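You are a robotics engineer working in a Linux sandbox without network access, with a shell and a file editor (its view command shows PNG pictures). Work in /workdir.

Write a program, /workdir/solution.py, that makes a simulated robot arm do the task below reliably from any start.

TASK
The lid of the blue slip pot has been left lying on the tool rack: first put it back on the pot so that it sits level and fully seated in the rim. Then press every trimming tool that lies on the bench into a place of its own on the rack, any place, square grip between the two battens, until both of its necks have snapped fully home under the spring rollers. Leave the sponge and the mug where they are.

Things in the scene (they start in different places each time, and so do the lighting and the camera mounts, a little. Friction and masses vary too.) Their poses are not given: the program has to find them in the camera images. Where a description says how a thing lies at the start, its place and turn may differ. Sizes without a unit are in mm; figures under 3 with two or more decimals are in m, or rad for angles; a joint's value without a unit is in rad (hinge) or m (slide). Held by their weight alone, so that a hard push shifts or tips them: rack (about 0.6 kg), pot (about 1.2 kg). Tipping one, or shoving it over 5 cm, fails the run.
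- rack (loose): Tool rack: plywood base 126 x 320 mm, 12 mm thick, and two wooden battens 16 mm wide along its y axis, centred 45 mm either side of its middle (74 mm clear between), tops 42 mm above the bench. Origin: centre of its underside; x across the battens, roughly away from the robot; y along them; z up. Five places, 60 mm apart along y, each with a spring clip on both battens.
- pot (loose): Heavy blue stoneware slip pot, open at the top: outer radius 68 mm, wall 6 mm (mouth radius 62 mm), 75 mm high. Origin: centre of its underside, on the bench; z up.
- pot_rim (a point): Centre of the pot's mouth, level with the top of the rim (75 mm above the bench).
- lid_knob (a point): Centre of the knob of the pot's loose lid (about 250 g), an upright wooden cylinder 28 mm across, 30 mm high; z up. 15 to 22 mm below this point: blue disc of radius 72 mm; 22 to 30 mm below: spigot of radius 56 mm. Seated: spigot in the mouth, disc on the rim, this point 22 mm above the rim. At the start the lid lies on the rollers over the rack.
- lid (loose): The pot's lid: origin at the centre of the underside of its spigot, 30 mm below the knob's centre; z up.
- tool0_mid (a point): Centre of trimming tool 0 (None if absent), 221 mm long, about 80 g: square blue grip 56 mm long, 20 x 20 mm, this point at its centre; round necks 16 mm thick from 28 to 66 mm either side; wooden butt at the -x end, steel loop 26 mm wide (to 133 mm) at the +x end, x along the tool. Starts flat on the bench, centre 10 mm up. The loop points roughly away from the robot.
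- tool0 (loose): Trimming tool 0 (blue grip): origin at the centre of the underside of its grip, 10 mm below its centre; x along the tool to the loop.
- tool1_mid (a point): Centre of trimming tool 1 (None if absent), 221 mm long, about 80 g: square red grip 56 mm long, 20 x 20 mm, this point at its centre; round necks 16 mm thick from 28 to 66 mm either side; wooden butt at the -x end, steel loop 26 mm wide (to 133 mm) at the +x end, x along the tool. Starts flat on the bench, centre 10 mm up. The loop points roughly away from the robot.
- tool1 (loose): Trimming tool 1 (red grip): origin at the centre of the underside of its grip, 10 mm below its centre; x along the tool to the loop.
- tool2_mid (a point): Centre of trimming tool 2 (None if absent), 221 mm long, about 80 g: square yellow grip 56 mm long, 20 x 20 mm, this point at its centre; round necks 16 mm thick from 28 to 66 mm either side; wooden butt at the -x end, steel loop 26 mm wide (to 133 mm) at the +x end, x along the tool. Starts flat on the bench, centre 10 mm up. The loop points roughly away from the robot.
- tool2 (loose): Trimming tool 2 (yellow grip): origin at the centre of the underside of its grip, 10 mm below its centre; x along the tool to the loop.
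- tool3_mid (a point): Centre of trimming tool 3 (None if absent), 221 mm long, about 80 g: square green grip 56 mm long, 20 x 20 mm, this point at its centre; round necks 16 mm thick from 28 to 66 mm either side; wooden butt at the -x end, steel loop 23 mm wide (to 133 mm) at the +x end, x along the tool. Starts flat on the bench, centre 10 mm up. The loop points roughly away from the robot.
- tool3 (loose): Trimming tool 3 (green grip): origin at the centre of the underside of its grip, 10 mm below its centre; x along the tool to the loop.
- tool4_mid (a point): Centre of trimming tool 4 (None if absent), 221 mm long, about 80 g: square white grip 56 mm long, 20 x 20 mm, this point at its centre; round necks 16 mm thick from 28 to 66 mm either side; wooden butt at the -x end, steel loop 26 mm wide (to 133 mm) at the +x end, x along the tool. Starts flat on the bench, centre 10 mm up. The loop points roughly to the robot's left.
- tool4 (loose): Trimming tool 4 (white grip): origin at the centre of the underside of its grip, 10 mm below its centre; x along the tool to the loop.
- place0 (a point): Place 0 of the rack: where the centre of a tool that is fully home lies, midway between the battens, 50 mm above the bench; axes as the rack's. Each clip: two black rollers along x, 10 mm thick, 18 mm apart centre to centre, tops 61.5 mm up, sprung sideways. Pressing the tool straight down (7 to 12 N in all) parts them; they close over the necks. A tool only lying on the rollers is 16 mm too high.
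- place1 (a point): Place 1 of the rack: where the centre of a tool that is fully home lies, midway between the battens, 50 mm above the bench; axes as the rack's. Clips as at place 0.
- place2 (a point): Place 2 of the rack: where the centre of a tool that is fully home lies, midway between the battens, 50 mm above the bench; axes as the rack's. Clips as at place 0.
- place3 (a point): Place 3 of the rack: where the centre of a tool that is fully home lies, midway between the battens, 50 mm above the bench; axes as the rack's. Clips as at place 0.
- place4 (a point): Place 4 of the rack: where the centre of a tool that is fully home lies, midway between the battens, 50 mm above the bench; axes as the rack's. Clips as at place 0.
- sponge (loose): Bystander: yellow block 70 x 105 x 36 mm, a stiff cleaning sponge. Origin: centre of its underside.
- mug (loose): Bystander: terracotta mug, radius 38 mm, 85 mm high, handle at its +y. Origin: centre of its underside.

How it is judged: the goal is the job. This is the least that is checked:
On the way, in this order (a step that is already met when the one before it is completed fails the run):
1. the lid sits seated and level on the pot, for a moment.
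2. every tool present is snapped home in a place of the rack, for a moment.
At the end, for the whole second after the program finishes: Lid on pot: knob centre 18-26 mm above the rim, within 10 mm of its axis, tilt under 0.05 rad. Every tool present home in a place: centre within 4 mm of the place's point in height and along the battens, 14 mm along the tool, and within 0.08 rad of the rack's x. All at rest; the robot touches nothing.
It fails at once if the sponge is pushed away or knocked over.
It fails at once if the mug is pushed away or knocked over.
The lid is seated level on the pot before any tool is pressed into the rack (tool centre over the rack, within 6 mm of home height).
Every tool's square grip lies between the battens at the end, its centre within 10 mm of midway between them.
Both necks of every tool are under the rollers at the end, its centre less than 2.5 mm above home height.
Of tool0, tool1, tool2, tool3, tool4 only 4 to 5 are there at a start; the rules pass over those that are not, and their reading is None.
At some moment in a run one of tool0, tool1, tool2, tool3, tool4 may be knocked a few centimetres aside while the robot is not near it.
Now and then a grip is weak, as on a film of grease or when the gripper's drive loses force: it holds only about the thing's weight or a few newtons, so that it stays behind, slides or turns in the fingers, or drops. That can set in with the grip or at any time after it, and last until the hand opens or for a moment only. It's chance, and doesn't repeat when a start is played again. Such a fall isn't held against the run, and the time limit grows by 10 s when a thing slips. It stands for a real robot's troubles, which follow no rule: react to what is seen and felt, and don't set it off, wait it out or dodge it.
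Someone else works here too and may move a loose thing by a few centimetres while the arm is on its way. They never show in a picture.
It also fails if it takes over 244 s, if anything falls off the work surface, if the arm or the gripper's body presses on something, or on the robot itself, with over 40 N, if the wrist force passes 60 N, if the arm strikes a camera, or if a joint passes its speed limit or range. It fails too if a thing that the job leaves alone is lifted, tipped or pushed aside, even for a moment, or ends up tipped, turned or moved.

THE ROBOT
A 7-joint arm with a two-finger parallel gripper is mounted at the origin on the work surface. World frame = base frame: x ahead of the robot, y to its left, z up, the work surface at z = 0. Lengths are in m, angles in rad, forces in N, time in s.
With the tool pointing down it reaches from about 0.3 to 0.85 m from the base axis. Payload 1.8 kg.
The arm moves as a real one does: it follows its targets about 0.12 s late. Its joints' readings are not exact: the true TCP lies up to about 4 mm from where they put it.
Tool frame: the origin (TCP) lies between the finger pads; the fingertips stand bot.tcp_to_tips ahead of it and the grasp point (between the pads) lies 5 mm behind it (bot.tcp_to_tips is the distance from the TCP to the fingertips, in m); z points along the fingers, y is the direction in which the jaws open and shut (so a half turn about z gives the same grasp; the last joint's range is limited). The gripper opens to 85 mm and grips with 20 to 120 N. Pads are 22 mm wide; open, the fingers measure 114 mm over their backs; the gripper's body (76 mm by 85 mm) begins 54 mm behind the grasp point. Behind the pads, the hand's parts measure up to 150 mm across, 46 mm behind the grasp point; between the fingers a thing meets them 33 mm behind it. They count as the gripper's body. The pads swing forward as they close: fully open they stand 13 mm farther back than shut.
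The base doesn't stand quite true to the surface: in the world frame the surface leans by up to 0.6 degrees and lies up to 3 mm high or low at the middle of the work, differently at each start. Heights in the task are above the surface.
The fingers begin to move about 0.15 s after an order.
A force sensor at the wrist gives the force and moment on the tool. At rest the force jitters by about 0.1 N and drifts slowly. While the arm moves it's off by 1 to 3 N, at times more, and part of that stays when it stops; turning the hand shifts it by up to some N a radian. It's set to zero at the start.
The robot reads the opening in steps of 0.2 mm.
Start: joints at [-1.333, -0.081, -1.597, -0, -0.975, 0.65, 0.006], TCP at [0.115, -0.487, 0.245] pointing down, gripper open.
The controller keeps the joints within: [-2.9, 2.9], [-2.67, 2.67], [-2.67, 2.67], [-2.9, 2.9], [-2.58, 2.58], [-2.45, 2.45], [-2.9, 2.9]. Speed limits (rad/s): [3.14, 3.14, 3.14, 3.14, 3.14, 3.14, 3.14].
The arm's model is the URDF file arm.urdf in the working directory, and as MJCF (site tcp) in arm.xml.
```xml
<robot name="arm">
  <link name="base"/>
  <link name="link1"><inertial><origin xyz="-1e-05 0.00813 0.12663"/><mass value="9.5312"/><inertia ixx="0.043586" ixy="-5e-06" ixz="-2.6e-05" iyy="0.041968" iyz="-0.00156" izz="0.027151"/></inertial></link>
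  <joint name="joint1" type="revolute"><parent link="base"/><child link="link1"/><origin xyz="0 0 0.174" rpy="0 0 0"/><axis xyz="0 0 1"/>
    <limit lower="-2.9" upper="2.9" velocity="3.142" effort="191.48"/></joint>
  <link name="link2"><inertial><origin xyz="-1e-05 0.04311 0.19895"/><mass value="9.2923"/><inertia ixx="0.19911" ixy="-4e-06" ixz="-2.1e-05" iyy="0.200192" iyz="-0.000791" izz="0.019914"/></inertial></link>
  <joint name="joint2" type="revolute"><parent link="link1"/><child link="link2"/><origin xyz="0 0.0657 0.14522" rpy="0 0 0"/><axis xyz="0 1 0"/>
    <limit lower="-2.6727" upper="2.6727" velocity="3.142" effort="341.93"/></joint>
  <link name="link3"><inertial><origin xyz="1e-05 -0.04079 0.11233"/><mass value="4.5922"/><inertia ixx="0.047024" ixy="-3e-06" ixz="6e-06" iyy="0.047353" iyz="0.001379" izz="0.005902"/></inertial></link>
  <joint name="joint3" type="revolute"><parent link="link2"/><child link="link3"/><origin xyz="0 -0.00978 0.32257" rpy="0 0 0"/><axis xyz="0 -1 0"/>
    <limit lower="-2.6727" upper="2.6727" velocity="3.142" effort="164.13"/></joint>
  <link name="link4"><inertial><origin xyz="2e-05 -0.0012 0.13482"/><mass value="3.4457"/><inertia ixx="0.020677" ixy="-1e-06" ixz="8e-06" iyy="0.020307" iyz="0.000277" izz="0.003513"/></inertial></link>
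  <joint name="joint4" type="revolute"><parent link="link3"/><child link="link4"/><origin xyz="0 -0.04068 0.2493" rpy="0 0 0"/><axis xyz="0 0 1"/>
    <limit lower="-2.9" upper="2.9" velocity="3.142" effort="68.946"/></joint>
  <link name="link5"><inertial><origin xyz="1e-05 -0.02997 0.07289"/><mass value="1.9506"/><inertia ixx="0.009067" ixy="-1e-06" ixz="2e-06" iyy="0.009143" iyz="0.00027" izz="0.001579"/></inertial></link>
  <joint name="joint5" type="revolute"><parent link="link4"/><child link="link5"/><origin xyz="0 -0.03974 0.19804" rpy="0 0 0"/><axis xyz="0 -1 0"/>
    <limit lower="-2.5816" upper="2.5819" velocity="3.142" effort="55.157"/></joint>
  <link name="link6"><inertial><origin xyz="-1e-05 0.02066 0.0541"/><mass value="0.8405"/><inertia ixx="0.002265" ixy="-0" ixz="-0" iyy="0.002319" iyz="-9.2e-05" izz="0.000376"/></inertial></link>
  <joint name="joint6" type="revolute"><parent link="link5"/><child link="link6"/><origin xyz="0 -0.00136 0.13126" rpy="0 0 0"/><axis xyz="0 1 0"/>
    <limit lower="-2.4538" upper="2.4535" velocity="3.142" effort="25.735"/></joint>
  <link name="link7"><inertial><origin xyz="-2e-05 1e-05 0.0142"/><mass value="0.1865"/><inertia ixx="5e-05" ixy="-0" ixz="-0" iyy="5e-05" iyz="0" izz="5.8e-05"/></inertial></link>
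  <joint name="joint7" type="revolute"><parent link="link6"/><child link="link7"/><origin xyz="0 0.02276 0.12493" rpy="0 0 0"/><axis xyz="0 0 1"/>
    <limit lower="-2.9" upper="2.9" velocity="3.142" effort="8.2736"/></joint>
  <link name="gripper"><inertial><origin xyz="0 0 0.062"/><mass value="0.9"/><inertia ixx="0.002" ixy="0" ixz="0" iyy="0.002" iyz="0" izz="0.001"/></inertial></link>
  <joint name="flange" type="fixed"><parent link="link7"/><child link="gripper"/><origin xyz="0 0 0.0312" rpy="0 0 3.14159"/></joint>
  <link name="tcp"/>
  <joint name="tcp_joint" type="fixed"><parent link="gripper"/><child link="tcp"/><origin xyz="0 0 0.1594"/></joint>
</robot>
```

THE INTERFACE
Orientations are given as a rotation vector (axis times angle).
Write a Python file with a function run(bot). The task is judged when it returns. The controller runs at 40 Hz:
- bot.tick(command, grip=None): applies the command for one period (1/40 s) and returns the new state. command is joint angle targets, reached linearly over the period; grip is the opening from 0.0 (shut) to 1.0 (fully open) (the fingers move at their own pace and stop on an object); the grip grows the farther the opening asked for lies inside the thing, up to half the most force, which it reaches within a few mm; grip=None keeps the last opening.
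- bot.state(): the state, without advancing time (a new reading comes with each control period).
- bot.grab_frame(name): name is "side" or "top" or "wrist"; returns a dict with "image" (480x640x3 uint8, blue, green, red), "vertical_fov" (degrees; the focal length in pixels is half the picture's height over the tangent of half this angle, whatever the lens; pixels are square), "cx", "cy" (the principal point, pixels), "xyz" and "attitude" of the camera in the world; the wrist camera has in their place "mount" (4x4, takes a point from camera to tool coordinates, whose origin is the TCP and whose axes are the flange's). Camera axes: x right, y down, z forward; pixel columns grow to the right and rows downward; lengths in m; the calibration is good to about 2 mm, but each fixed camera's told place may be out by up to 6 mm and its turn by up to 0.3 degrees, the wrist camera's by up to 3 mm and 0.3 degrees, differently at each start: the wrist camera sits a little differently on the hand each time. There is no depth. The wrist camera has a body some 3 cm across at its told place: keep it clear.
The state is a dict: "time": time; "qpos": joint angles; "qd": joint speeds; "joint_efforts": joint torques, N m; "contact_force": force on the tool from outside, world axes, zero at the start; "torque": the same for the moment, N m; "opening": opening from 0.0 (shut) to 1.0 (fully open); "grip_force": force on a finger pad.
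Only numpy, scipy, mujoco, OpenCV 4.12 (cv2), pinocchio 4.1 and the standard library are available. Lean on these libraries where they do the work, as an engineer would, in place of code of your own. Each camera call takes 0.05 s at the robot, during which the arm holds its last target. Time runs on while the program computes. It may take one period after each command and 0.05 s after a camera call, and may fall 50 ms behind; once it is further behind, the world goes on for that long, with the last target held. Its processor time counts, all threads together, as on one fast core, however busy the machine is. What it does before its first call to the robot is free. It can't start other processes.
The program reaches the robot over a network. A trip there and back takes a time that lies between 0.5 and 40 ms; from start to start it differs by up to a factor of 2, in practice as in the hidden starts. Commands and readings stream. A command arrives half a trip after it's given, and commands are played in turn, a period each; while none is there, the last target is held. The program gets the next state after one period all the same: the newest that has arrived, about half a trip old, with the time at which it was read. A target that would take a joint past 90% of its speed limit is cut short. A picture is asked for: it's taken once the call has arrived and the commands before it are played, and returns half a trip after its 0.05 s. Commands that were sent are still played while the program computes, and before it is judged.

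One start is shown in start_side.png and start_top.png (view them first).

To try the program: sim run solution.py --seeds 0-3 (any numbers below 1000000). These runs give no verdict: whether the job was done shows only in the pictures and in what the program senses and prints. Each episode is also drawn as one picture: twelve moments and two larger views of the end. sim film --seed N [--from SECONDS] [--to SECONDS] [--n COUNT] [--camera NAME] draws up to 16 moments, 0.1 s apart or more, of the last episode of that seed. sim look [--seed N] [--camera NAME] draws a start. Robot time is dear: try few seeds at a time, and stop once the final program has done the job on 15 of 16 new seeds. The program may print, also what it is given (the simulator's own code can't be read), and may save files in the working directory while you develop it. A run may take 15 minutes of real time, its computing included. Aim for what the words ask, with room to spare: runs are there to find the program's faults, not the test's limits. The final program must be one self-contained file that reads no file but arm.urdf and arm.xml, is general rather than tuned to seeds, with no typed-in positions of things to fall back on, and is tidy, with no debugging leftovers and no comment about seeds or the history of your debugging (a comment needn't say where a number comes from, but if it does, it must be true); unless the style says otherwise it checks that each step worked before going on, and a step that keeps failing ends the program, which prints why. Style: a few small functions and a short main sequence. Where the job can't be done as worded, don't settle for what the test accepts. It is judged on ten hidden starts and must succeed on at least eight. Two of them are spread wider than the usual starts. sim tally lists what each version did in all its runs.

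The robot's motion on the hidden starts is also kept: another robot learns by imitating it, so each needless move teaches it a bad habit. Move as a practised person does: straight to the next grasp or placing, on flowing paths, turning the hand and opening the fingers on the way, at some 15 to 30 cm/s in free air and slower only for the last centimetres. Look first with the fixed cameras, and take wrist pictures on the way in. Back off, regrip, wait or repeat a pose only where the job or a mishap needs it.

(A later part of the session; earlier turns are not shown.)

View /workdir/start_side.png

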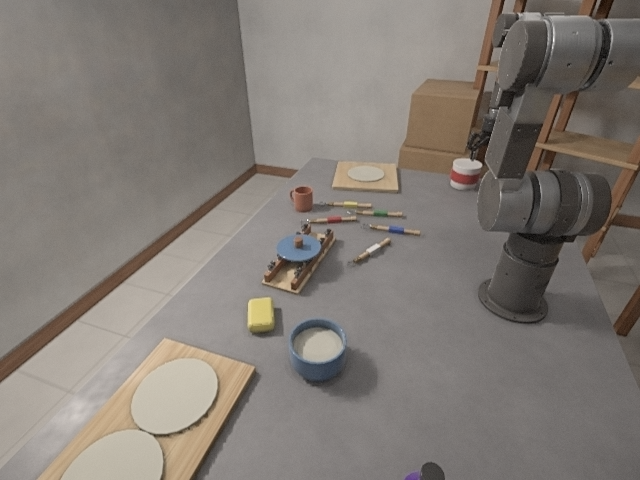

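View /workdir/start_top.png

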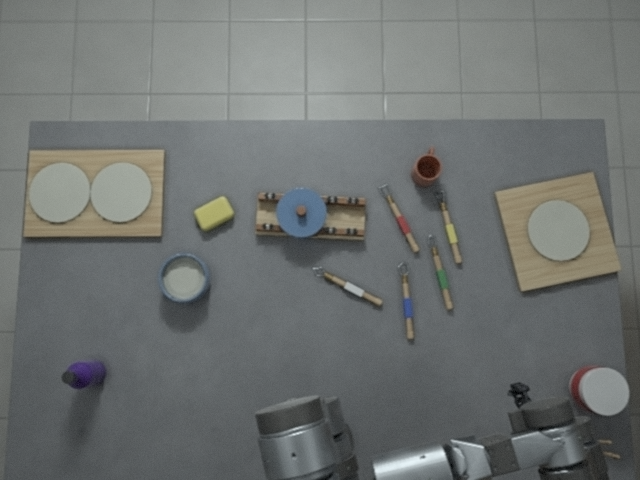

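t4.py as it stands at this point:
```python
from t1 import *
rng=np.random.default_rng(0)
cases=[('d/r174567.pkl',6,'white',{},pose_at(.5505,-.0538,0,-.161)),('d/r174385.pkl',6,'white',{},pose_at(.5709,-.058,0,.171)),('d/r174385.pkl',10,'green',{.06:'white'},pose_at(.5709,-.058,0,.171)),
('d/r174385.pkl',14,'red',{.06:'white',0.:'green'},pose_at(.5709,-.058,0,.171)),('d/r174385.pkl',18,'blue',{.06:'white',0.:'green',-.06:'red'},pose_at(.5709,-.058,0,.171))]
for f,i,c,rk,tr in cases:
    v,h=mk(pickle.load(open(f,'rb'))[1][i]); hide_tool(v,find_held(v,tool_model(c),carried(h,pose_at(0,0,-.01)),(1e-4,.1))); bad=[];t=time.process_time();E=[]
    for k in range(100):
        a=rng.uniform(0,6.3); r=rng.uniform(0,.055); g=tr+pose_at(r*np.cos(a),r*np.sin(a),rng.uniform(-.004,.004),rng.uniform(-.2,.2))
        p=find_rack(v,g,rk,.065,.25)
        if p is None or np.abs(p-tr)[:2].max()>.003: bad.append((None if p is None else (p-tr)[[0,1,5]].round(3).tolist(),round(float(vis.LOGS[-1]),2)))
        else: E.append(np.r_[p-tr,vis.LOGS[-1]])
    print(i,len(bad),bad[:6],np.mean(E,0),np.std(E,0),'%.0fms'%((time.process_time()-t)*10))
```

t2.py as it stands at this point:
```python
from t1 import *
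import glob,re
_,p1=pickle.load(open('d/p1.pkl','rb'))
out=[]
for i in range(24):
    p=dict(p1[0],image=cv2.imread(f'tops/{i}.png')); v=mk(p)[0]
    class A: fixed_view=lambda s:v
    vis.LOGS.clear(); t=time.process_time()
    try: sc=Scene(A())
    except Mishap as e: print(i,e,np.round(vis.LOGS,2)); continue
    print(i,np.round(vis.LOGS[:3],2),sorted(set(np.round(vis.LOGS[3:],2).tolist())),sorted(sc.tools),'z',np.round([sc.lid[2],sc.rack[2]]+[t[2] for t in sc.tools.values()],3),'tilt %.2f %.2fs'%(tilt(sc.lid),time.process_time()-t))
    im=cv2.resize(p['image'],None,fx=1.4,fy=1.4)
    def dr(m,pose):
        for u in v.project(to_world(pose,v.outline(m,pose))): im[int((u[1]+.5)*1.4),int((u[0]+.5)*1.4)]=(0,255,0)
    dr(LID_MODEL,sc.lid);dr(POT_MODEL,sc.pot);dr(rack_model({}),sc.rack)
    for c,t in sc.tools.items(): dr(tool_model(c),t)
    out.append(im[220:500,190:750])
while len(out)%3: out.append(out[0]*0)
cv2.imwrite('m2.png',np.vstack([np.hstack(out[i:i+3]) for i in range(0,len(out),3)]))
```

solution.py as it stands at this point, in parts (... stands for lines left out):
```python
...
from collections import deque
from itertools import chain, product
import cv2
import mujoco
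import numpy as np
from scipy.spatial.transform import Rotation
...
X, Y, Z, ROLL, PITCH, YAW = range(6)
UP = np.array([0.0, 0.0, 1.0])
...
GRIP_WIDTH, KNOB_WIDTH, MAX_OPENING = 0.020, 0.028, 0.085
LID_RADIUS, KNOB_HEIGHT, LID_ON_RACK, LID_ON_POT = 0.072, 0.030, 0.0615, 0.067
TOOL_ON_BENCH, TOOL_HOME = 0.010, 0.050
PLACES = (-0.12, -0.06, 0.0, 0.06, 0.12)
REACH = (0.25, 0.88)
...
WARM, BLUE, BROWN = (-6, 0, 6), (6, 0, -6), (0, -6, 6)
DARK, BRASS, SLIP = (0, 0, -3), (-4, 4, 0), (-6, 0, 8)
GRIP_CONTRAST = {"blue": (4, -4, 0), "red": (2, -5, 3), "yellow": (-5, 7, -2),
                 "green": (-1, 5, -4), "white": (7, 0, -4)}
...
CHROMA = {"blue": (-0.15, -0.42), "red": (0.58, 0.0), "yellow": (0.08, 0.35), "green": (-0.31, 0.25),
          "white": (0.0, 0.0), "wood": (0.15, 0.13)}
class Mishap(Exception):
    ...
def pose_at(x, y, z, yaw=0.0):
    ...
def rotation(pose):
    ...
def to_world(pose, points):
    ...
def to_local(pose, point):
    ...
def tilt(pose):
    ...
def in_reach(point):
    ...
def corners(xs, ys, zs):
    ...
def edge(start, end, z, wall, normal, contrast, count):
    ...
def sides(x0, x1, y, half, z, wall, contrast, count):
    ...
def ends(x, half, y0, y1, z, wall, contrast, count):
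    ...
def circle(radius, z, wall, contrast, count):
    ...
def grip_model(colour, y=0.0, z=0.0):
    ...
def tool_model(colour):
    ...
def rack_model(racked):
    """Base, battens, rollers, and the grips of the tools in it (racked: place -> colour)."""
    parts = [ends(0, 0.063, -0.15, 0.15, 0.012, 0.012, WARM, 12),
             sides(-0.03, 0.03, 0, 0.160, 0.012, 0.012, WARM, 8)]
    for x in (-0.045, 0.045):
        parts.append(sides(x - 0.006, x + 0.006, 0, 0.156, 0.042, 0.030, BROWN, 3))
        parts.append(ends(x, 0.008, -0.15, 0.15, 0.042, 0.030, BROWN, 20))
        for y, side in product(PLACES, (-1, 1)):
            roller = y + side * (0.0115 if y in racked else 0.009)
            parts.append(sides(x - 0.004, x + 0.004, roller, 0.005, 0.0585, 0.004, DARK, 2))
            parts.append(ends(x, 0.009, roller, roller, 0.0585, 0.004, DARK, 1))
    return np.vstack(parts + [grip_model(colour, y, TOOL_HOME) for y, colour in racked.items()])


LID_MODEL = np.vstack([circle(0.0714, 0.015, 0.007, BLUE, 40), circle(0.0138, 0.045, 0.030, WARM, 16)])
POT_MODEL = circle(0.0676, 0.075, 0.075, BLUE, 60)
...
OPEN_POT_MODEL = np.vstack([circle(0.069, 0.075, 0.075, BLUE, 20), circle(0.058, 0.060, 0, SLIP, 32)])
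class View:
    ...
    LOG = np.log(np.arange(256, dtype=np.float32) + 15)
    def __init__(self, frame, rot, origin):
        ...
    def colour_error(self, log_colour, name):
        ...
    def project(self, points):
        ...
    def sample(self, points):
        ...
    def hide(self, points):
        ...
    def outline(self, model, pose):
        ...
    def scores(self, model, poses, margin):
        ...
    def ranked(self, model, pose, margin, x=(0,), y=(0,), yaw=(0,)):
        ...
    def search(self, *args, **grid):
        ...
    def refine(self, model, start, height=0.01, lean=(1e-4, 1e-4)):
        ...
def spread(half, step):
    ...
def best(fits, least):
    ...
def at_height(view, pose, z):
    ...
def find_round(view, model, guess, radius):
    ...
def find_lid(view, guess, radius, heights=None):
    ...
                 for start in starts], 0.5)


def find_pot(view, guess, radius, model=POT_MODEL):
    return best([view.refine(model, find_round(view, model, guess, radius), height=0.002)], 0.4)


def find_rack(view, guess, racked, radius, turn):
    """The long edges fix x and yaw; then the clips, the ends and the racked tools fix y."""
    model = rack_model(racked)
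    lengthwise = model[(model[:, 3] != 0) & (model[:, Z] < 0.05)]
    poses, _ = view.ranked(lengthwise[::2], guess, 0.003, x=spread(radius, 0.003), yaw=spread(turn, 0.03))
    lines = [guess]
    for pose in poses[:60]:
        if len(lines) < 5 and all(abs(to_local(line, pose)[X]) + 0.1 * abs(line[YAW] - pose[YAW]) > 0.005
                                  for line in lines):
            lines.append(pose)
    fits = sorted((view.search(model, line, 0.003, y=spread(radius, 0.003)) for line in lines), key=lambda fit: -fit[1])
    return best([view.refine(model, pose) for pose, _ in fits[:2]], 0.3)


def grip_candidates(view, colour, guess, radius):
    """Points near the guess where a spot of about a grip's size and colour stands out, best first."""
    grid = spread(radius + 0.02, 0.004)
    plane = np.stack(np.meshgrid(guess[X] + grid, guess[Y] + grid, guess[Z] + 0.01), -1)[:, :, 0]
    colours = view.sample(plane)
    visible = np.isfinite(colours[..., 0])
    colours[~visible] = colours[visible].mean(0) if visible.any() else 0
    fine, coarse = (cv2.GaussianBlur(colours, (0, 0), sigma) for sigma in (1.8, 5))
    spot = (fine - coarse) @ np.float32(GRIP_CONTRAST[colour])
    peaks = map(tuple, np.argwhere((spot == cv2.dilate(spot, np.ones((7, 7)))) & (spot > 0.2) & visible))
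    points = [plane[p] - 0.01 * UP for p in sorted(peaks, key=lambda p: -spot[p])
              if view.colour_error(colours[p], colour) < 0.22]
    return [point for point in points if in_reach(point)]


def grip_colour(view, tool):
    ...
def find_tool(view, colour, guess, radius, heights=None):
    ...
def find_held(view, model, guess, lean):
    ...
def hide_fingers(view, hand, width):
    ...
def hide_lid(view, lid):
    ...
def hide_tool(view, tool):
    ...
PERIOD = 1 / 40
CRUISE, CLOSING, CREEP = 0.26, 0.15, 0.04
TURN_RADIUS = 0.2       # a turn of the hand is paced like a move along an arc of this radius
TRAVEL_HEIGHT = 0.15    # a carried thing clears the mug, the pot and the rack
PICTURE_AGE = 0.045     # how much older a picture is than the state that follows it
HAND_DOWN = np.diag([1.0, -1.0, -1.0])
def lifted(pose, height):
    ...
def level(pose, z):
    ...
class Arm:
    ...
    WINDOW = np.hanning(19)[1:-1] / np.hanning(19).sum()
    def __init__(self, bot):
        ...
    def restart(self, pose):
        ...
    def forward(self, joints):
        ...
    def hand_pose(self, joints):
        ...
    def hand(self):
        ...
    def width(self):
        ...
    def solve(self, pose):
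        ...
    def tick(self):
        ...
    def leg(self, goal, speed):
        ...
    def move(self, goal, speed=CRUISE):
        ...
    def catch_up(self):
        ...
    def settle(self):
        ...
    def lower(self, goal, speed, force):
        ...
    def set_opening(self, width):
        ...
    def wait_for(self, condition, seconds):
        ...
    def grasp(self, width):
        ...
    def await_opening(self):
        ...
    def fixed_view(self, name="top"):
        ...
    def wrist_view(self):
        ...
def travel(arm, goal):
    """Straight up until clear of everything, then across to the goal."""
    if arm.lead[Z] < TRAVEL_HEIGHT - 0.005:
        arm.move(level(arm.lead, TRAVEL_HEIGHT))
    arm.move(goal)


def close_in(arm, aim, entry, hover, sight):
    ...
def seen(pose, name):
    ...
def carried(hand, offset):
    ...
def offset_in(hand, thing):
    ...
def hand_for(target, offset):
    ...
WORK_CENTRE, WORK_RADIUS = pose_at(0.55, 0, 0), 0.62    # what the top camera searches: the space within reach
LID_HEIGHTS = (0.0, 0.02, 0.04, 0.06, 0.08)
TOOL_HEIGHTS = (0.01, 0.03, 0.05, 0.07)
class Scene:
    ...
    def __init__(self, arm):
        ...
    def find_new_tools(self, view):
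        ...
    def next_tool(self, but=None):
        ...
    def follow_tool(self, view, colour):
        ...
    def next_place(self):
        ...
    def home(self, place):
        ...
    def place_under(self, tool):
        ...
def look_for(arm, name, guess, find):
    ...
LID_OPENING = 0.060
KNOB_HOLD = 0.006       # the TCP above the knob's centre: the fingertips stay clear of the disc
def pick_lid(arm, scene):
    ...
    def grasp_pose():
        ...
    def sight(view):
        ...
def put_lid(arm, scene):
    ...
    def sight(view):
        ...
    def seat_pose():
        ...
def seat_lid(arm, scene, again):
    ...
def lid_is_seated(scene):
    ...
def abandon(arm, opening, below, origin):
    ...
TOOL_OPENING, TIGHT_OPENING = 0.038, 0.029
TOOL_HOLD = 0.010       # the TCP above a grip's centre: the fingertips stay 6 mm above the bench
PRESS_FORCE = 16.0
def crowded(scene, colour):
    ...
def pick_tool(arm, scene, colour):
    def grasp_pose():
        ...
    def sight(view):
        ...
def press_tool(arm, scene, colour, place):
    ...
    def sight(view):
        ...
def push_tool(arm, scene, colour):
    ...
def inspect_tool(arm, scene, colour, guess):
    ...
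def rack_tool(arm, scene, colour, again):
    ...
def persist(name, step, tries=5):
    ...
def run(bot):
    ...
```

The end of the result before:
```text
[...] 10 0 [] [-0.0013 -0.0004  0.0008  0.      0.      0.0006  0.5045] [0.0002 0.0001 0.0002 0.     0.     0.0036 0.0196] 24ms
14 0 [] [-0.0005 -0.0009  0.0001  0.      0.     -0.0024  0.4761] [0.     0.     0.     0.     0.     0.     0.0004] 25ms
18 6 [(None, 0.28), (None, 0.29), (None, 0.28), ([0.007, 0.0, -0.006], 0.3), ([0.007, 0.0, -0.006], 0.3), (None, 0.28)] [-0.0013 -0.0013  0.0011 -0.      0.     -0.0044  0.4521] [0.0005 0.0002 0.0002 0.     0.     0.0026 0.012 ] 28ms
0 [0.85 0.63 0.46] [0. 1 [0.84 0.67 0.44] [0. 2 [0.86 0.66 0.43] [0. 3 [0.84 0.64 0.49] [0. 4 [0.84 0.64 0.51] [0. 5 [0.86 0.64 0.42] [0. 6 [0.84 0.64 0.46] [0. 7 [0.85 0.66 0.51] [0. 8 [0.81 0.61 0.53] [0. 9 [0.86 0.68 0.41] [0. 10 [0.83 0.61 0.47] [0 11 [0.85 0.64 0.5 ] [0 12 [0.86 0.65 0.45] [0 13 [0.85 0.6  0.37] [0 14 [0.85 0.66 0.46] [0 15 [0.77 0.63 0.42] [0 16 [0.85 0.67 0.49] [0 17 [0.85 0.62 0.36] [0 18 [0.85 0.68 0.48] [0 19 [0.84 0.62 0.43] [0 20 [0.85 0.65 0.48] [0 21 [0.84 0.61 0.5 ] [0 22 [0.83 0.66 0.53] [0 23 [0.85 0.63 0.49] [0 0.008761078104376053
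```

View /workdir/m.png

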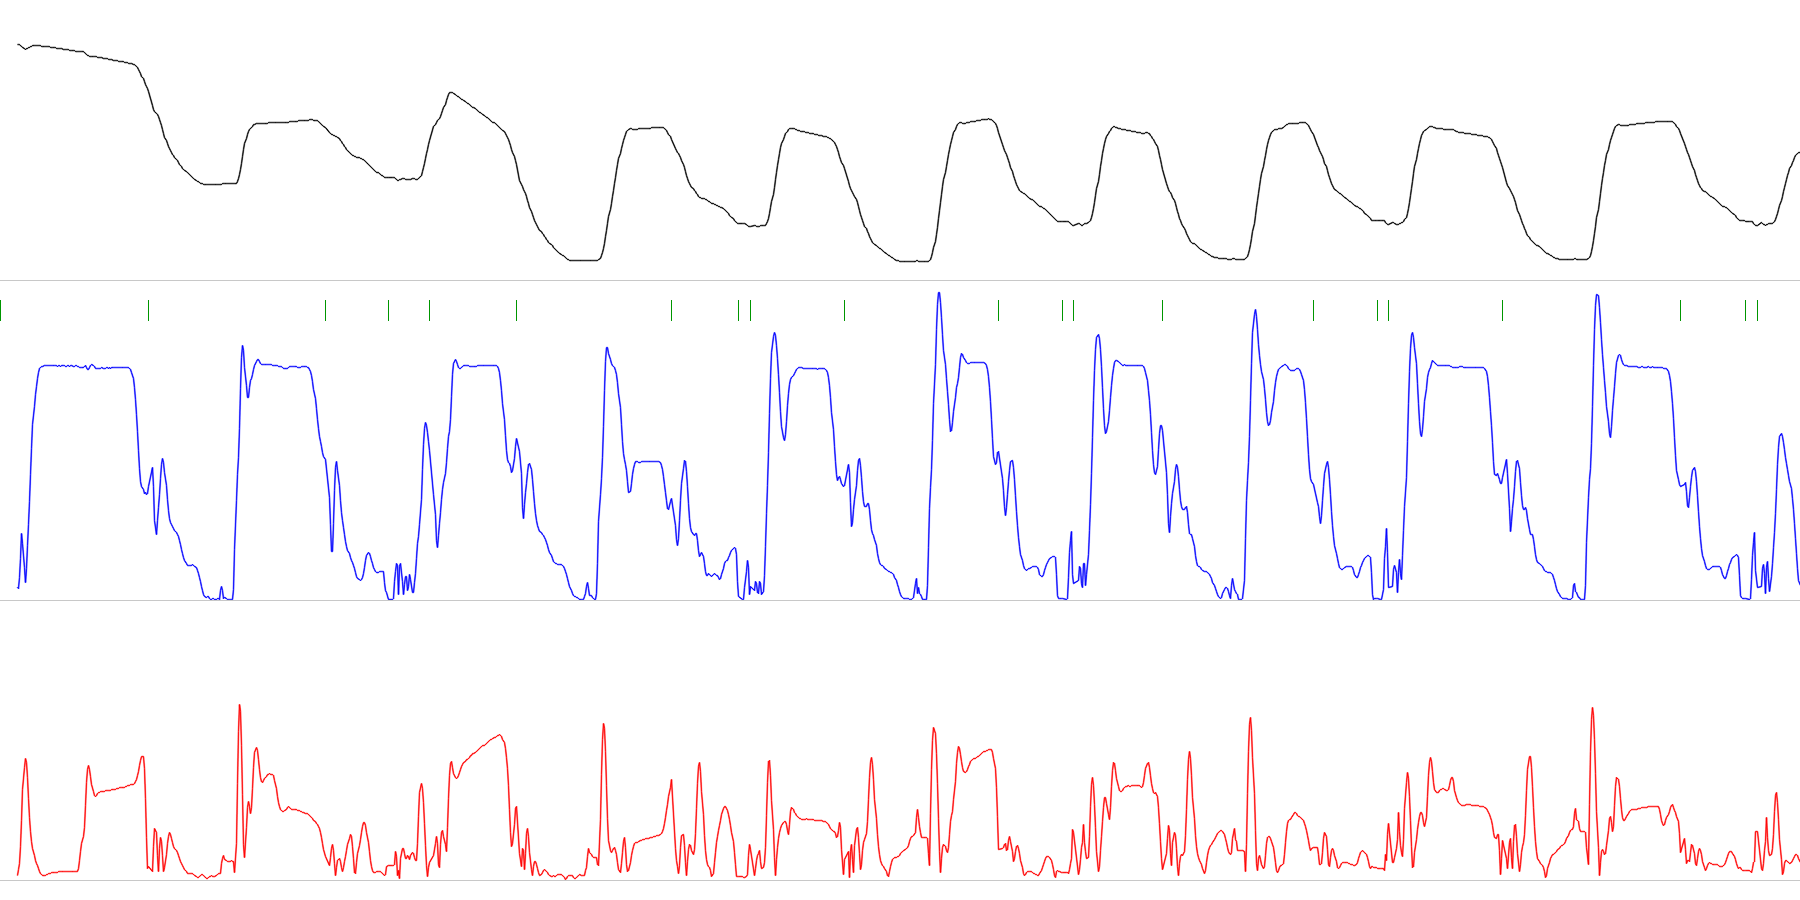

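```bash
cd /workdir; python - <<'E'
s=open('solution.py').read()
def rep(a,b):
    global s
    assert a in s,a
    s=s.replace(a,b)
def between(a,b,new):
    global s
    i=s.index(a); j=s.index(b,i); s=s[:i]+new+s[j:]
between("def find_rack","\n\ndef grip_cand",'''def find_rack(view, guess, racked, radius, turn):
    """The long edges suggest a few centre lines, along which the clips are sought. The clips repeat,
    so the result is compared with itself one place to either side: the ends and the racked tools decide."""
    model = rack_model(racked)
    lengthwise = model[(model[:, 3] != 0) & (model[:, Z] < 0.05)][::2]
    lines = [guess]
    for pose in view.ranked(lengthwise, guess, 0.003, x=spread(radius, 0.003), yaw=spread(turn, 0.03))[0][:60]:
        if all(abs(to_local(line, pose)[X]) + 0.1 * abs(line[YAW] - pose[YAW]) > 0.005 for line in lines):
            lines.append(pose)
    fits = [view.search(model, line, 0.003, y=spread(radius, 0.003)) for line in lines[:5]]
    poses = [view.search(model, pose, 0.002, x=spread(0.009, 0.003), yaw=spread(0.04, 0.02))[0]
             for pose, _ in sorted(fits, key=lambda fit: -fit[1])[:2]]
    pose = best([view.refine(model, pose) for pose in poses], 0.2)
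    if pose is None:
        return None
    shifts = [y for y in (-0.06, 0, 0.06) if y == 0 or abs(to_local(pose, guess)[Y] - y) < radius]
    return best([view.refine(model, view.search(model, pose, 0.002, y=shifts)[0])], 0.3)
''')
rep("sides(-0.03, 0.03, 0, 0.160, 0.012, 0.012, WARM, 8)","sides(-0.03, 0.03, 0, 0.160, 0.012, 0.012, WARM, 14)")
rep("""    if arm.lead[Z] < TRAVEL_HEIGHT - 0.005:
""","""    if arm.lead[Z] < TRAVEL_HEIGHT - 0.02:
        arm.move(lifted(arm.lead, 0.015), 0.1)
    if arm.lead[Z] < TRAVEL_HEIGHT - 0.005:
""")
open('solution.py','w').write(s)
E
export OMP_NUM_THREADS=1; python t4.py; python t2.py | cut -c1-20 | tr '\n' ' '; cat solution.py dev_tail.py > dev.py; sim run dev.py --seeds 2-5 > o.txt; grep -v "find_tool F\|lower stop=False\|grasp w" o.txt
```

```text
6 1 [([-0.09, 0.014, 0.006], 0.44)] [-0.     -0.0001  0.0037  0.      0.      0.0002  0.609 ] [0.     0.     0.     0.     0.     0.     0.0002] 54ms
6 0 [] [ 0.      0.      0.     -0.      0.     -0.0004  0.5254] [0.     0.     0.     0.     0.     0.     0.0001] 54ms
10 0 [] [-0.0013 -0.0004  0.0008  0.      0.      0.0002  0.51  ] [0. 0. 0. 0. 0. 0. 0.] 54ms
14 0 [] [-0.0005 -0.0009  0.0001 -0.      0.     -0.0024  0.481 ] [0. 0. 0. 0. 0. 0. 0.] 44ms
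18 1 [(None, 0.27)] [-0.0015 -0.0016  0.0016 -0.      0.     -0.0044  0.4597] [0.0001 0.     0.     0.     0.     0.0001 0.0005] 47ms
0 [0.85 0.63 0.48] [ 1 [0.84 0.67 0.45] [ 2 [0.86 0.66 0.44] [ 3 [0.84 0.64 0.51] [ 4 [0.84 0.64 0.53] [ 5 [0.86 0.64 0.44] [ 6 [0.84 0.64 0.47] [ 7 [0.85 0.66 0.53] [ 8 [0.81 0.61 0.54] [ 9 [0.86 0.68 0.42] [ 10 [0.83 0.61 0.49]  11 [0.85 0.64 0.52]  12 [0.86 0.65 0.46]  13 [0.85 0.6  0.39]  14 [0.85 0.66 0.47]  15 [0.77 0.63 0.43]  16 [0.85 0.67 0.5 ]  17 [0.85 0.62 0.37]  18 [0.85 0.68 0.49]  19 [0.84 0.62 0.44]  20 [0.85 0.65 0.5 ]  21 [0.84 0.61 0.51]  22 [0.83 0.66 0.54]  23 [0.85 0.63 0.5 ]  seed 2: ran (44.48 s, 0.44 s of it while the program computed)
  peaks (forces smoothed over 0.04 s; joint_speed as a share of its limit): {'wrist_N': 24.46, 'joint_speed': 0.31}; upsets: ['pot was moved 19 mm at 7.1 s']
  printed:
      0.00 find_lid F0 [599.9, -9.6, 61.5, -0.002, -0.002, 0.0] s=0.86  
      0.00 find_pot F0 [436.2, 412.4, -0.0, 0.0, -0.0, -0.0] s=0.65  
      0.00 find_rack F0 [592.7, -42.5, -0.1, -0.0, -0.0, -0.155] s=0.43  
      3.55 find_lid w1 [594.5, -11.9, 59.1, -0.009, 0.008, 0.0] s=0.88  
      7.41 find_held w2 [454.7, 363.8, 116.7, -0.001, -0.001, 0.0] s=0.78  held [-0.1, -0.5, -35.7, -0.001, 0.0, -1.155]
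      7.41 find_pot w2 [449.0, 409.4, 0.1, -0.0, 0.0, -0.0] s=0.74  
      8.82   lower stop=True z=103.8 goal=87.8 xyerr=[0.3 0.9]
      9.79 find_lid w4 [449.7, 410.5, 70.9, -0.006, 0.004, 0.0] s=0.87  
     13.18 find_tool w5 [620.8, -295.0, 4.9, -0.0, -0.018, 0.21] s=0.84 green 
     16.97 find_held w6 [601.5, 13.4, 136.4, 0.002, 0.004, -0.153] s=0.71  held [-2.4, -0.2, -11.8, 0.0, 0.01, -0.003]
     16.97 find_rack w6 [591.0, -41.1, -1.7, 0.0, 0.0, -0.141] s=0.51  
     18.38   lower stop=True z=57.3 goal=48.1 xyerr=[-0.5 -0.1]
     18.67 find_held w8 [599.8, 18.1, 46.3, 0.0, 0.011, -0.138] s=0.79  held [-0.9, -0.3, -7.6, 0.0, 0.008, -0.001]
     18.67 inspect_tool -> (0.06, np.float64(-0.003684991727122077))
     21.18 find_tool w9 [406.0, -316.9, 11.7, -0.0, -0.002, 0.49] s=0.79 yellow 
     24.98 find_held w10 [584.3, -45.1, 124.7, 0.0, 0.014, -0.137] s=0.72  held [-3.5, -0.2, -17.9, 0.0, 0.011, -0.003]
     24.98 find_rack w10 [591.0, -41.6, -2.1, 0.0, 0.0, -0.141] s=0.51  
     26.23   lower stop=True z=64.1 goal=53.8 xyerr=[-0.5 -0. ]
     26.52 find_held w12 [591.1, -41.5, 47.0, 0.0, 0.006, -0.144] s=0.69  held [-2.5, -0.1, -15.1, -0.0, 0.004, -0.007]
     26.52 inspect_tool -> (0.0, np.float64(-0.002311522820572156))
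     28.78 find_tool w13 [556.9, -366.3, 3.5, -0.0, -0.014, 0.212] s=0.84 red 
     32.45 find_held w14 [581.3, -105.0, 135.1, -0.0, 0.006, -0.138] s=0.72  held [-2.0, -0.3, -10.8, 0.0, 0.012, -0.002]
     32.45 find_rack w14 [591.8, -41.7, -2.2, 0.0, 0.0, -0.146] s=0.55  
     33.89   lower stop=True z=55.7 goal=46.6 xyerr=[-0.5 -0.2]
     34.17 find_held w16 [583.4, -101.5, 45.9, 0.0, 0.009, -0.145] s=0.73  held [0.4, -0.6, -5.9, 0.0, 0.004, -0.001]
     34.17 inspect_tool -> (-0.06, np.float64(-0.003395253423250985))
     36.58 find_tool w17 [426.6, -430.3, 2.1, 0.0, -0.02, -0.299] s=0.84 blue 
     40.40 find_held w18 [570.8, -161.9, 131.9, 0.0, 0.015, -0.145] s=0.73  held [-1.8, -0.2, -9.9, -0.0, 0.016, -0.002]
     40.40 find_rack w18 [591.4, -43.1, -1.4, 0.0, 0.0, -0.143] s=0.48  
     41.92   lower stop=True z=54.4 goal=46.5 xyerr=[-0.4  0.3]
     42.21 find_held w20 [575.1, -161.6, 46.3, 0.0, -0.001, -0.144] s=0.75  held [0.4, -0.0, -4.7, -0.001, -0.004, -0.003]
     42.21 inspect_tool -> (-0.12, np.float64(-0.0027397150880895515))
    The lid is seated and 4 tools are home.
    saved d/r177065.pkl
seed 3: ran (56.17 s, 0.28 s of it while the program computed)
  peaks (forces smoothed over 0.04 s; joint_speed as a share of its limit): {'wrist_N': 26.79, 'joint_speed': 0.4}; upsets: ['pot was moved 25 mm at 6.2 s', 'tool4 knocked at 31.5 s']
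  printed:
      0.00 find_lid F0 [530.9, -28.4, 61.5, -0.003, 0.0, 0.0] s=0.84  
      0.00 find_pot F0 [412.1, 383.5, -0.0, 0.0, -0.0, -0.0] s=0.63  
      0.00 find_rack F0 [528.0, -54.3, 0.1, -0.0, -0.0, 0.027] s=0.51  
      3.24 find_lid w1 [534.3, -21.7, 58.6, -0.009, 0.001, 0.0] s=0.88  
      7.03 find_held w2 [425.3, 334.0, 117.1, -0.002, -0.001, 0.002] s=0.81  held [-0.2, -0.2, -35.3, -0.001, -0.0, -1.066]
      7.03 find_pot w2 [405.6, 419.5, -0.6, -0.0, -0.0, -0.0] s=0.57  
      7.83 find_held w3 [420.0, 368.5, 114.2, -0.001, 0.001, -0.003] s=0.81  held [-0.1, -0.2, -35.3, -0.001, -0.001, -1.066]
      7.83 find_pot w3 [405.4, 417.5, -1.3, 0.0, -0.0, -0.0] s=0.71  
      9.22   lower stop=True z=100.5 goal=86.0 xyerr=[0.1 0.1]
     10.18 find_lid w5 [405.9, 418.3, 67.1, -0.005, -0.004, 0.0] s=0.85  
     12.10 find_tool w6 [420.2, 80.4, 4.5, 0.0, -0.017, 1.674] s=0.83 white 
     15.99 find_held w7 [520.4, 68.6, 125.8, 0.0, -0.01, 0.049] s=0.72  held [-1.6, 0.1, -15.6, -0.0, -0.012, -0.0]
     15.99 find_rack w7 [536.8, -46.7, -2.5, 0.0, -0.0, 0.034] s=0.50  
     17.46   lower stop=True z=61.2 goal=51.1 xyerr=[0.1 0.1]
     17.75 find_held w9 [533.5, 73.2, 46.6, 0.0, 0.001, 0.038] s=0.79  held [0.1, 0.0, -11.4, 0.0, -0.001, 0.004]
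     17.75 inspect_tool -> (0.12, np.float64(-0.0028063670129772))
     20.29 find_tool w10 [435.5, -297.2, 1.8, -0.0, -0.009, 0.31] s=0.85 blue 
     24.18 find_held w11 [531.9, 11.1, 133.5, -0.0, 0.001, 0.043] s=0.73  held [-0.8, 0.0, -8.8, 0.0, 0.002, 0.001]
     24.18 find_rack w11 [536.3, -46.8, -2.7, 0.0, -0.0, 0.041] s=0.43  
     25.62   lower stop=True z=53.9 goal=44.1 xyerr=[-0.5 -0.4]
     25.91 find_held w13 [534.2, 12.7, 45.8, 0.0, 0.003, 0.042] s=0.81  held [1.2, -0.1, -4.5, 0.001, -0.001, 0.003]
    racking the blue tool: cannot see the rack
     27.24 find_tool w14 [534.6, 13.4, 46.3, 0.0, -0.002, 0.041] s=0.79 blue 
     27.24 find_rack F15 None s=0.17  
     29.86   lower stop=True z=72.1 goal=40.3 xyerr=[ 0.1 -0.1]
     29.98 push_tool -> True
     30.38 find_held w16 [533.6, 12.7, 44.7, 0.0, 0.01, 0.041] s=0.82  held [-0.9, -0.5, -41.6, 0.0, 0.01, 0.0]
     30.38 inspect_tool -> (0.06, np.float64(-0.00456493109399486))
     32.72 find_tool w17 [623.3, -341.1, 7.8, -0.0, -0.002, -0.286] s=0.82 yellow 
     36.48 find_held w18 [535.9, -49.4, 131.8, -0.001, 0.005, 0.042] s=0.68  held [-2.3, 0.1, -13.4, 0.0, 0.013, 0.002]
     36.48 find_rack w18 [536.0, -47.0, -1.8, 0.0, -0.0, 0.028] s=0.43  
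     37.78   lower stop=True z=58.2 goal=49.6 xyerr=[-0.6 -0.2]
     38.07 find_held w20 [535.7, -47.6, 45.2, 0.0, 0.014, 0.035] s=0.76  held [-1.5, -0.5, -11.1, -0.0, 0.012, 0.01]
     38.07 inspect_tool -> (0.0, np.float64(-0.004292700163503245))
     40.42 find_tool w21 [456.9, -376.9, 3.5, -0.0, -0.01, -0.114] s=0.86 green 
     44.13 find_held w22 [537.8, -109.3, 134.7, -0.002, -0.002, 0.038] s=0.71  held [-1.2, 0.1, -10.8, 0.0, 0.006, 0.0]
     44.13 find_rack w22 [534.0, -47.3, -1.7, 0.0, -0.0, 0.039] s=0.50  
     45.54   lower stop=True z=55.5 goal=47.1 xyerr=[-0.4 -0.2]
     45.83 find_held w24 [536.8, -108.0, 45.4, 0.0, 0.008, 0.042] s=0.78  held [0.7, -1.1, -6.9, -0.001, 0.004, 0.003]
     45.83 inspect_tool -> (-0.06, np.float64(-0.0032497848427593765))
     48.29 find_tool w25 [417.9, -454.5, 1.3, -0.0, -0.011, 0.054] s=0.86 red 
     52.16 find_held w26 [539.7, -168.9, 134.4, -0.002, 0.001, 0.046] s=0.67  held [-1.2, 0.1, -8.8, 0.0, 0.008, 0.001]
     52.16 find_rack w26 [534.0, -47.9, -2.2, 0.0, -0.0, 0.04] s=0.50  
     53.60   lower stop=True z=53.6 goal=44.6 xyerr=[-0.4 -0. ]
     53.89 find_held w28 [539.1, -168.3, 45.6, 0.0, 0.004, 0.043] s=0.77  held [0.4, -0.9, -4.7, -0.001, 0.001, 0.004]
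     53.89 inspect_tool -> (-0.12, np.float64(-0.003520897435939018))
    The lid is seated and 5 tools are home.
    saved d/r177261.pkl
seed 4: ran (61.08 s, 0.38 s of it while the program computed)
  peaks (forces smoothed over 0.04 s; joint_speed as a share of its limit): {'wrist_N': 14.28, 'joint_speed': 0.27}
  printed:
      0.00 find_lid F0 [605.8, 182.6, 61.4, 0.0, -0.001, 0.0] s=0.85  
      0.00 find_pot F0 [469.0, 465.0, -0.0, -0.0, -0.0, 0.0] s=0.65  
      0.00 find_rack F0 [595.9, 153.2, -0.1, 0.0, -0.0, -0.155] s=0.54  
      4.04 find_lid w1 [613.0, 185.2, 60.1, -0.015, 0.0, -0.0] s=0.85  
      7.38 find_held w2 [490.4, 417.8, 116.3, -0.001, -0.001, 0.002] s=0.74  held [-0.7, 0.1, -35.9, -0.001, -0.0, -1.236]
      7.38 find_pot w2 [471.0, 468.3, -0.2, 0.0, -0.0, 0.0] s=0.70  
      8.81   lower stop=True z=102.5 goal=87.7 xyerr=[0.4 0.2]
      9.78 find_lid w4 [471.7, 468.9, 68.6, -0.007, 0.005, -0.0] s=0.81  
     12.69 find_tool w5 [490.9, -134.4, 8.2, -0.0, -0.005, 0.365] s=0.83 blue 
    racking the blue tool: the hand bumped into something
     19.11 find_tool w6 [490.2, -134.4, 10.2, 0.0, -0.001, 0.372] s=0.81 blue 
     19.11 find_rack F7 [595.9, 153.2, -0.1, 0.0, -0.0, -0.154] s=0.56  
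     20.18 find_tool w8 [490.3, -134.5, 9.6, -0.0, -0.006, 0.372] s=0.83 blue 
     24.08 find_held w9 [602.0, 208.6, 129.1, -0.001, 0.018, -0.147] s=0.65  held [-1.1, 0.0, -11.3, 0.0, 0.015, 0.004]
     24.08 find_rack w9 [606.8, 155.1, -1.0, -0.0, 0.0, -0.141] s=0.59  
     25.50   lower stop=True z=58.3 goal=48.3 xyerr=[-0.2  0.9]
     25.79 find_held w11 [616.2, 215.6, 48.4, -0.0, 0.01, -0.143] s=0.77  held [-0.1, 0.9, -8.1, 0.0, 0.01, 0.001]
     25.79 inspect_tool -> (0.06, np.float64(-0.0019369070875700216))
     29.06 find_tool w12 [437.1, -332.7, 10.4, -0.0, 0.003, 0.044] s=0.81 yellow 
    racking the yellow tool: it slipped out of the fingers
     32.40 find_tool w13 [434.5, -328.7, 11.4, 0.0, 0.001, 0.047] s=0.80 yellow 
     32.40 find_rack F14 [596.5, 154.6, 0.1, -0.0, 0.0, -0.16] s=0.59  
     33.47 find_tool w15 [435.0, -328.8, 11.6, -0.0, 0.003, 0.047] s=0.80 yellow 
     37.93 find_held w16 [602.5, 154.5, 127.7, -0.0, 0.013, -0.136] s=0.63  held [-2.0, 0.0, -13.0, 0.0, 0.011, 0.003]
     37.93 find_rack w16 [607.1, 156.3, -1.2, 0.0, 0.0, -0.144] s=0.57  
     39.26   lower stop=True z=60.0 goal=49.9 xyerr=[-0.7 -0.4]
     39.55 find_held w18 [606.7, 156.2, 47.4, 0.0, 0.022, -0.145] s=0.65  held [-2.1, 0.0, -10.9, 0.0, 0.021, 0.002]
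     39.55 inspect_tool -> (0.0, np.float64(-0.0031803367970020878))
     42.89 find_tool w19 [496.8, -433.0, 8.5, -0.0, -0.004, 0.362] s=0.85 green 
     47.52 find_held w20 [594.6, 95.6, 134.2, 0.001, 0.021, -0.136] s=0.67  held [-1.8, 0.0, -11.5, -0.0, 0.022, 0.006]
     47.52 find_rack w20 [607.2, 156.2, 0.3, 0.0, 0.0, -0.146] s=0.57  
     48.83   lower stop=True z=58.2 goal=49.7 xyerr=[-0.9 -0. ]
     49.12 find_held w22 [598.8, 96.5, 48.0, 0.0, 0.012, -0.141] s=0.79  held [-1.2, -0.5, -8.5, 0.0, 0.012, 0.011]
     49.12 inspect_tool -> (-0.06, np.float64(-0.0023636292879494454))
     52.48 find_tool w23 [515.8, -500.4, 8.3, -0.0, -0.002, 0.218] s=0.84 red 
     57.15 find_held w24 [588.0, 37.1, 135.7, 0.002, 0.017, -0.139] s=0.66  held [-2.2, 0.0, -11.0, -0.0, 0.024, 0.005]
     57.15 find_rack w24 [608.1, 155.7, -0.2, 0.0, 0.0, -0.142] s=0.52  
     58.52   lower stop=True z=58.3 goal=48.8 xyerr=[-0.7 -0. ]
     58.81 find_held w26 [591.2, 36.8, 48.1, 0.0, 0.017, -0.141] s=0.75  held [-1.4, -0.1, -8.2, 0.0, 0.016, 0.006]
     58.81 inspect_tool -> (-0.12, np.float64(-0.0021696639029741456))
    The lid is seated and 4 tools are home.
    saved d/r177393.pkl
seed 5: ran (55.89 s, 0.62 s of it while the program computed)
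  peaks (forces smoothed over 0.04 s; joint_speed as a share of its limit): {'wrist_N': 25.66, 'joint_speed': 0.22}; upsets: ['tool3 knocked at 50.3 s']
  printed:
      0.00 find_lid F0 [569.0, 143.7, 61.6, -0.001, -0.004, 0.0] s=0.86  
      0.00 find_pot F0 [399.2, 401.9, -0.0, 0.0, -0.0, 0.0] s=0.65  
      0.00 find_rack F0 [567.8, 107.0, 0.1, 0.0, 0.0, -0.083] s=0.44  
      3.95 find_lid w1 [574.0, 149.0, 59.8, -0.008, 0.001, 0.0] s=0.89  
    seating the lid: it slipped out of the fingers
      7.58 find_lid w2 [571.0, 147.9, 60.2, -0.014, 0.0, 0.0] s=0.89  
      7.58 find_pot F3 [399.6, 397.2, 0.0, 0.0, 0.0, -0.0] s=0.60  
      8.45 find_lid w4 [570.9, 148.4, 59.9, -0.01, 0.002, 0.0] s=0.88  
     11.71 find_held w5 [430.0, 356.9, 120.6, -0.005, -0.005, 0.002] s=0.79  held [-0.2, -0.8, -36.3, -0.001, -0.0, -1.388]
     11.71 find_pot w5 [398.1, 412.7, -0.2, 0.0, -0.0, -0.0] s=0.74  
     13.25   lower stop=True z=104.2 goal=88.1 xyerr=[0.2 0.5]
     14.22 find_lid w7 [398.7, 413.8, 69.8, -0.0, 0.002, -0.0] s=0.86  
     16.81 find_tool w8 [470.8, -102.9, 2.7, 0.0, -0.011, 0.083] s=0.84 blue 
     20.55 find_held w9 [569.2, 163.8, 130.1, 0.001, 0.02, -0.082] s=0.64  held [-1.2, -0.5, -9.7, 0.0, 0.017, -0.001]
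     20.55 find_rack w9 [576.9, 110.6, -2.2, 0.0, 0.0, -0.071] s=0.50  
     21.97   lower stop=True z=55.5 goal=45.5 xyerr=[ 0.5 -0.4]
     22.25 find_held w11 [581.7, 169.9, 46.0, 0.0, 0.024, -0.066] s=0.77  held [-0.2, -0.7, -7.6, 0.001, 0.024, 0.003]
     22.25 inspect_tool -> (0.06, np.float64(-0.0035173714707596145))
     25.03 find_tool w12 [623.9, -280.4, 8.5, 0.0, -0.002, 0.238] s=0.81 yellow 
     29.12 find_held w13 [575.5, 108.8, 127.2, 0.003, -0.044, -0.062] s=0.65  held [-4.0, -0.5, -21.3, 0.0, -0.034, -0.003]
     29.12 find_rack w13 [576.0, 110.0, -2.3, 0.0, 0.0, -0.068] s=0.48  
     30.43   lower stop=True z=65.8 goal=57.0 xyerr=[ 0.8 -0.1]
     30.71 find_held w15 [577.7, 109.9, 46.0, 0.0, 0.013, -0.064] s=0.68  held [-1.4, -0.2, -16.3, 0.0, 0.011, 0.002]
    racking the yellow tool: cannot see the rack
     32.00 find_tool w16 [578.4, 110.0, 49.8, 0.0, 0.002, -0.069] s=0.64 yellow 
     32.00 find_rack F17 None s=0.16  
     34.65   lower stop=True z=74.7 goal=43.8 xyerr=[0.2 0.3]
     34.77 push_tool -> True
     35.17 find_held w18 [577.5, 109.9, 46.0, 0.0, 0.018, -0.068] s=0.67  held [-0.9, -0.4, -43.0, -0.0, 0.018, 0.001]
     35.17 inspect_tool -> (0.0, np.float64(-0.004045684799164224))
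     37.97 find_tool w19 [587.7, -387.5, 0.5, 0.0, -0.012, 0.042] s=0.84 green 
     42.33 find_held w20 [572.3, 48.9, 135.9, 0.002, 0.014, -0.073] s=0.63  held [-3.3, -0.4, -11.5, 0.0, 0.025, -0.007]
     42.33 find_rack w20 [575.8, 110.3, -2.6, 0.0, 0.0, -0.072] s=0.42  
     43.77   lower stop=True z=55.8 goal=46.9 xyerr=[-0.5 -0.2]
     44.06 find_held w22 [571.7, 49.9, 45.0, 0.0, 0.019, -0.069] s=0.75  held [-1.3, -1.0, -7.1, 0.0, 0.015, -0.004]
     44.06 inspect_tool -> (-0.06, np.float64(-0.004054042676887652))
     47.24 find_tool w23 [447.4, -494.6, 1.1, -0.0, -0.012, -0.033] s=0.84 red 
     51.83 find_held w24 [564.5, -10.6, 132.1, 0.001, 0.016, -0.098] s=0.61  held [-2.9, -0.4, -12.6, 0.0, 0.021, -0.009]
     51.83 find_rack w24 [577.7, 109.0, 0.1, 0.0, 0.0, -0.074] s=0.46  
     53.27   lower stop=True z=56.8 goal=50.8 xyerr=[-0.5 -0.1]
     53.56 find_held w26 [568.5, -10.9, 44.4, 0.0, 0.023, -0.071] s=0.71  held [-2.4, -0.5, -10.4, 0.0, 0.021, -0.007]
     53.56 inspect_tool -> (-0.12, np.float64(-0.004143447371346812))
    The lid is seated and 4 tools are home.
    saved d/r177306.pkl
seed 2 drawn, picture: /workdir/pics/film_10_2.png
seed 3 drawn, picture: /workdir/pics/film_10_3.png
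seed 4 drawn, picture: /workdir/pics/film_10_4.png
seed 5 drawn, picture: /workdir/pics/film_10_5.png
4 run
```

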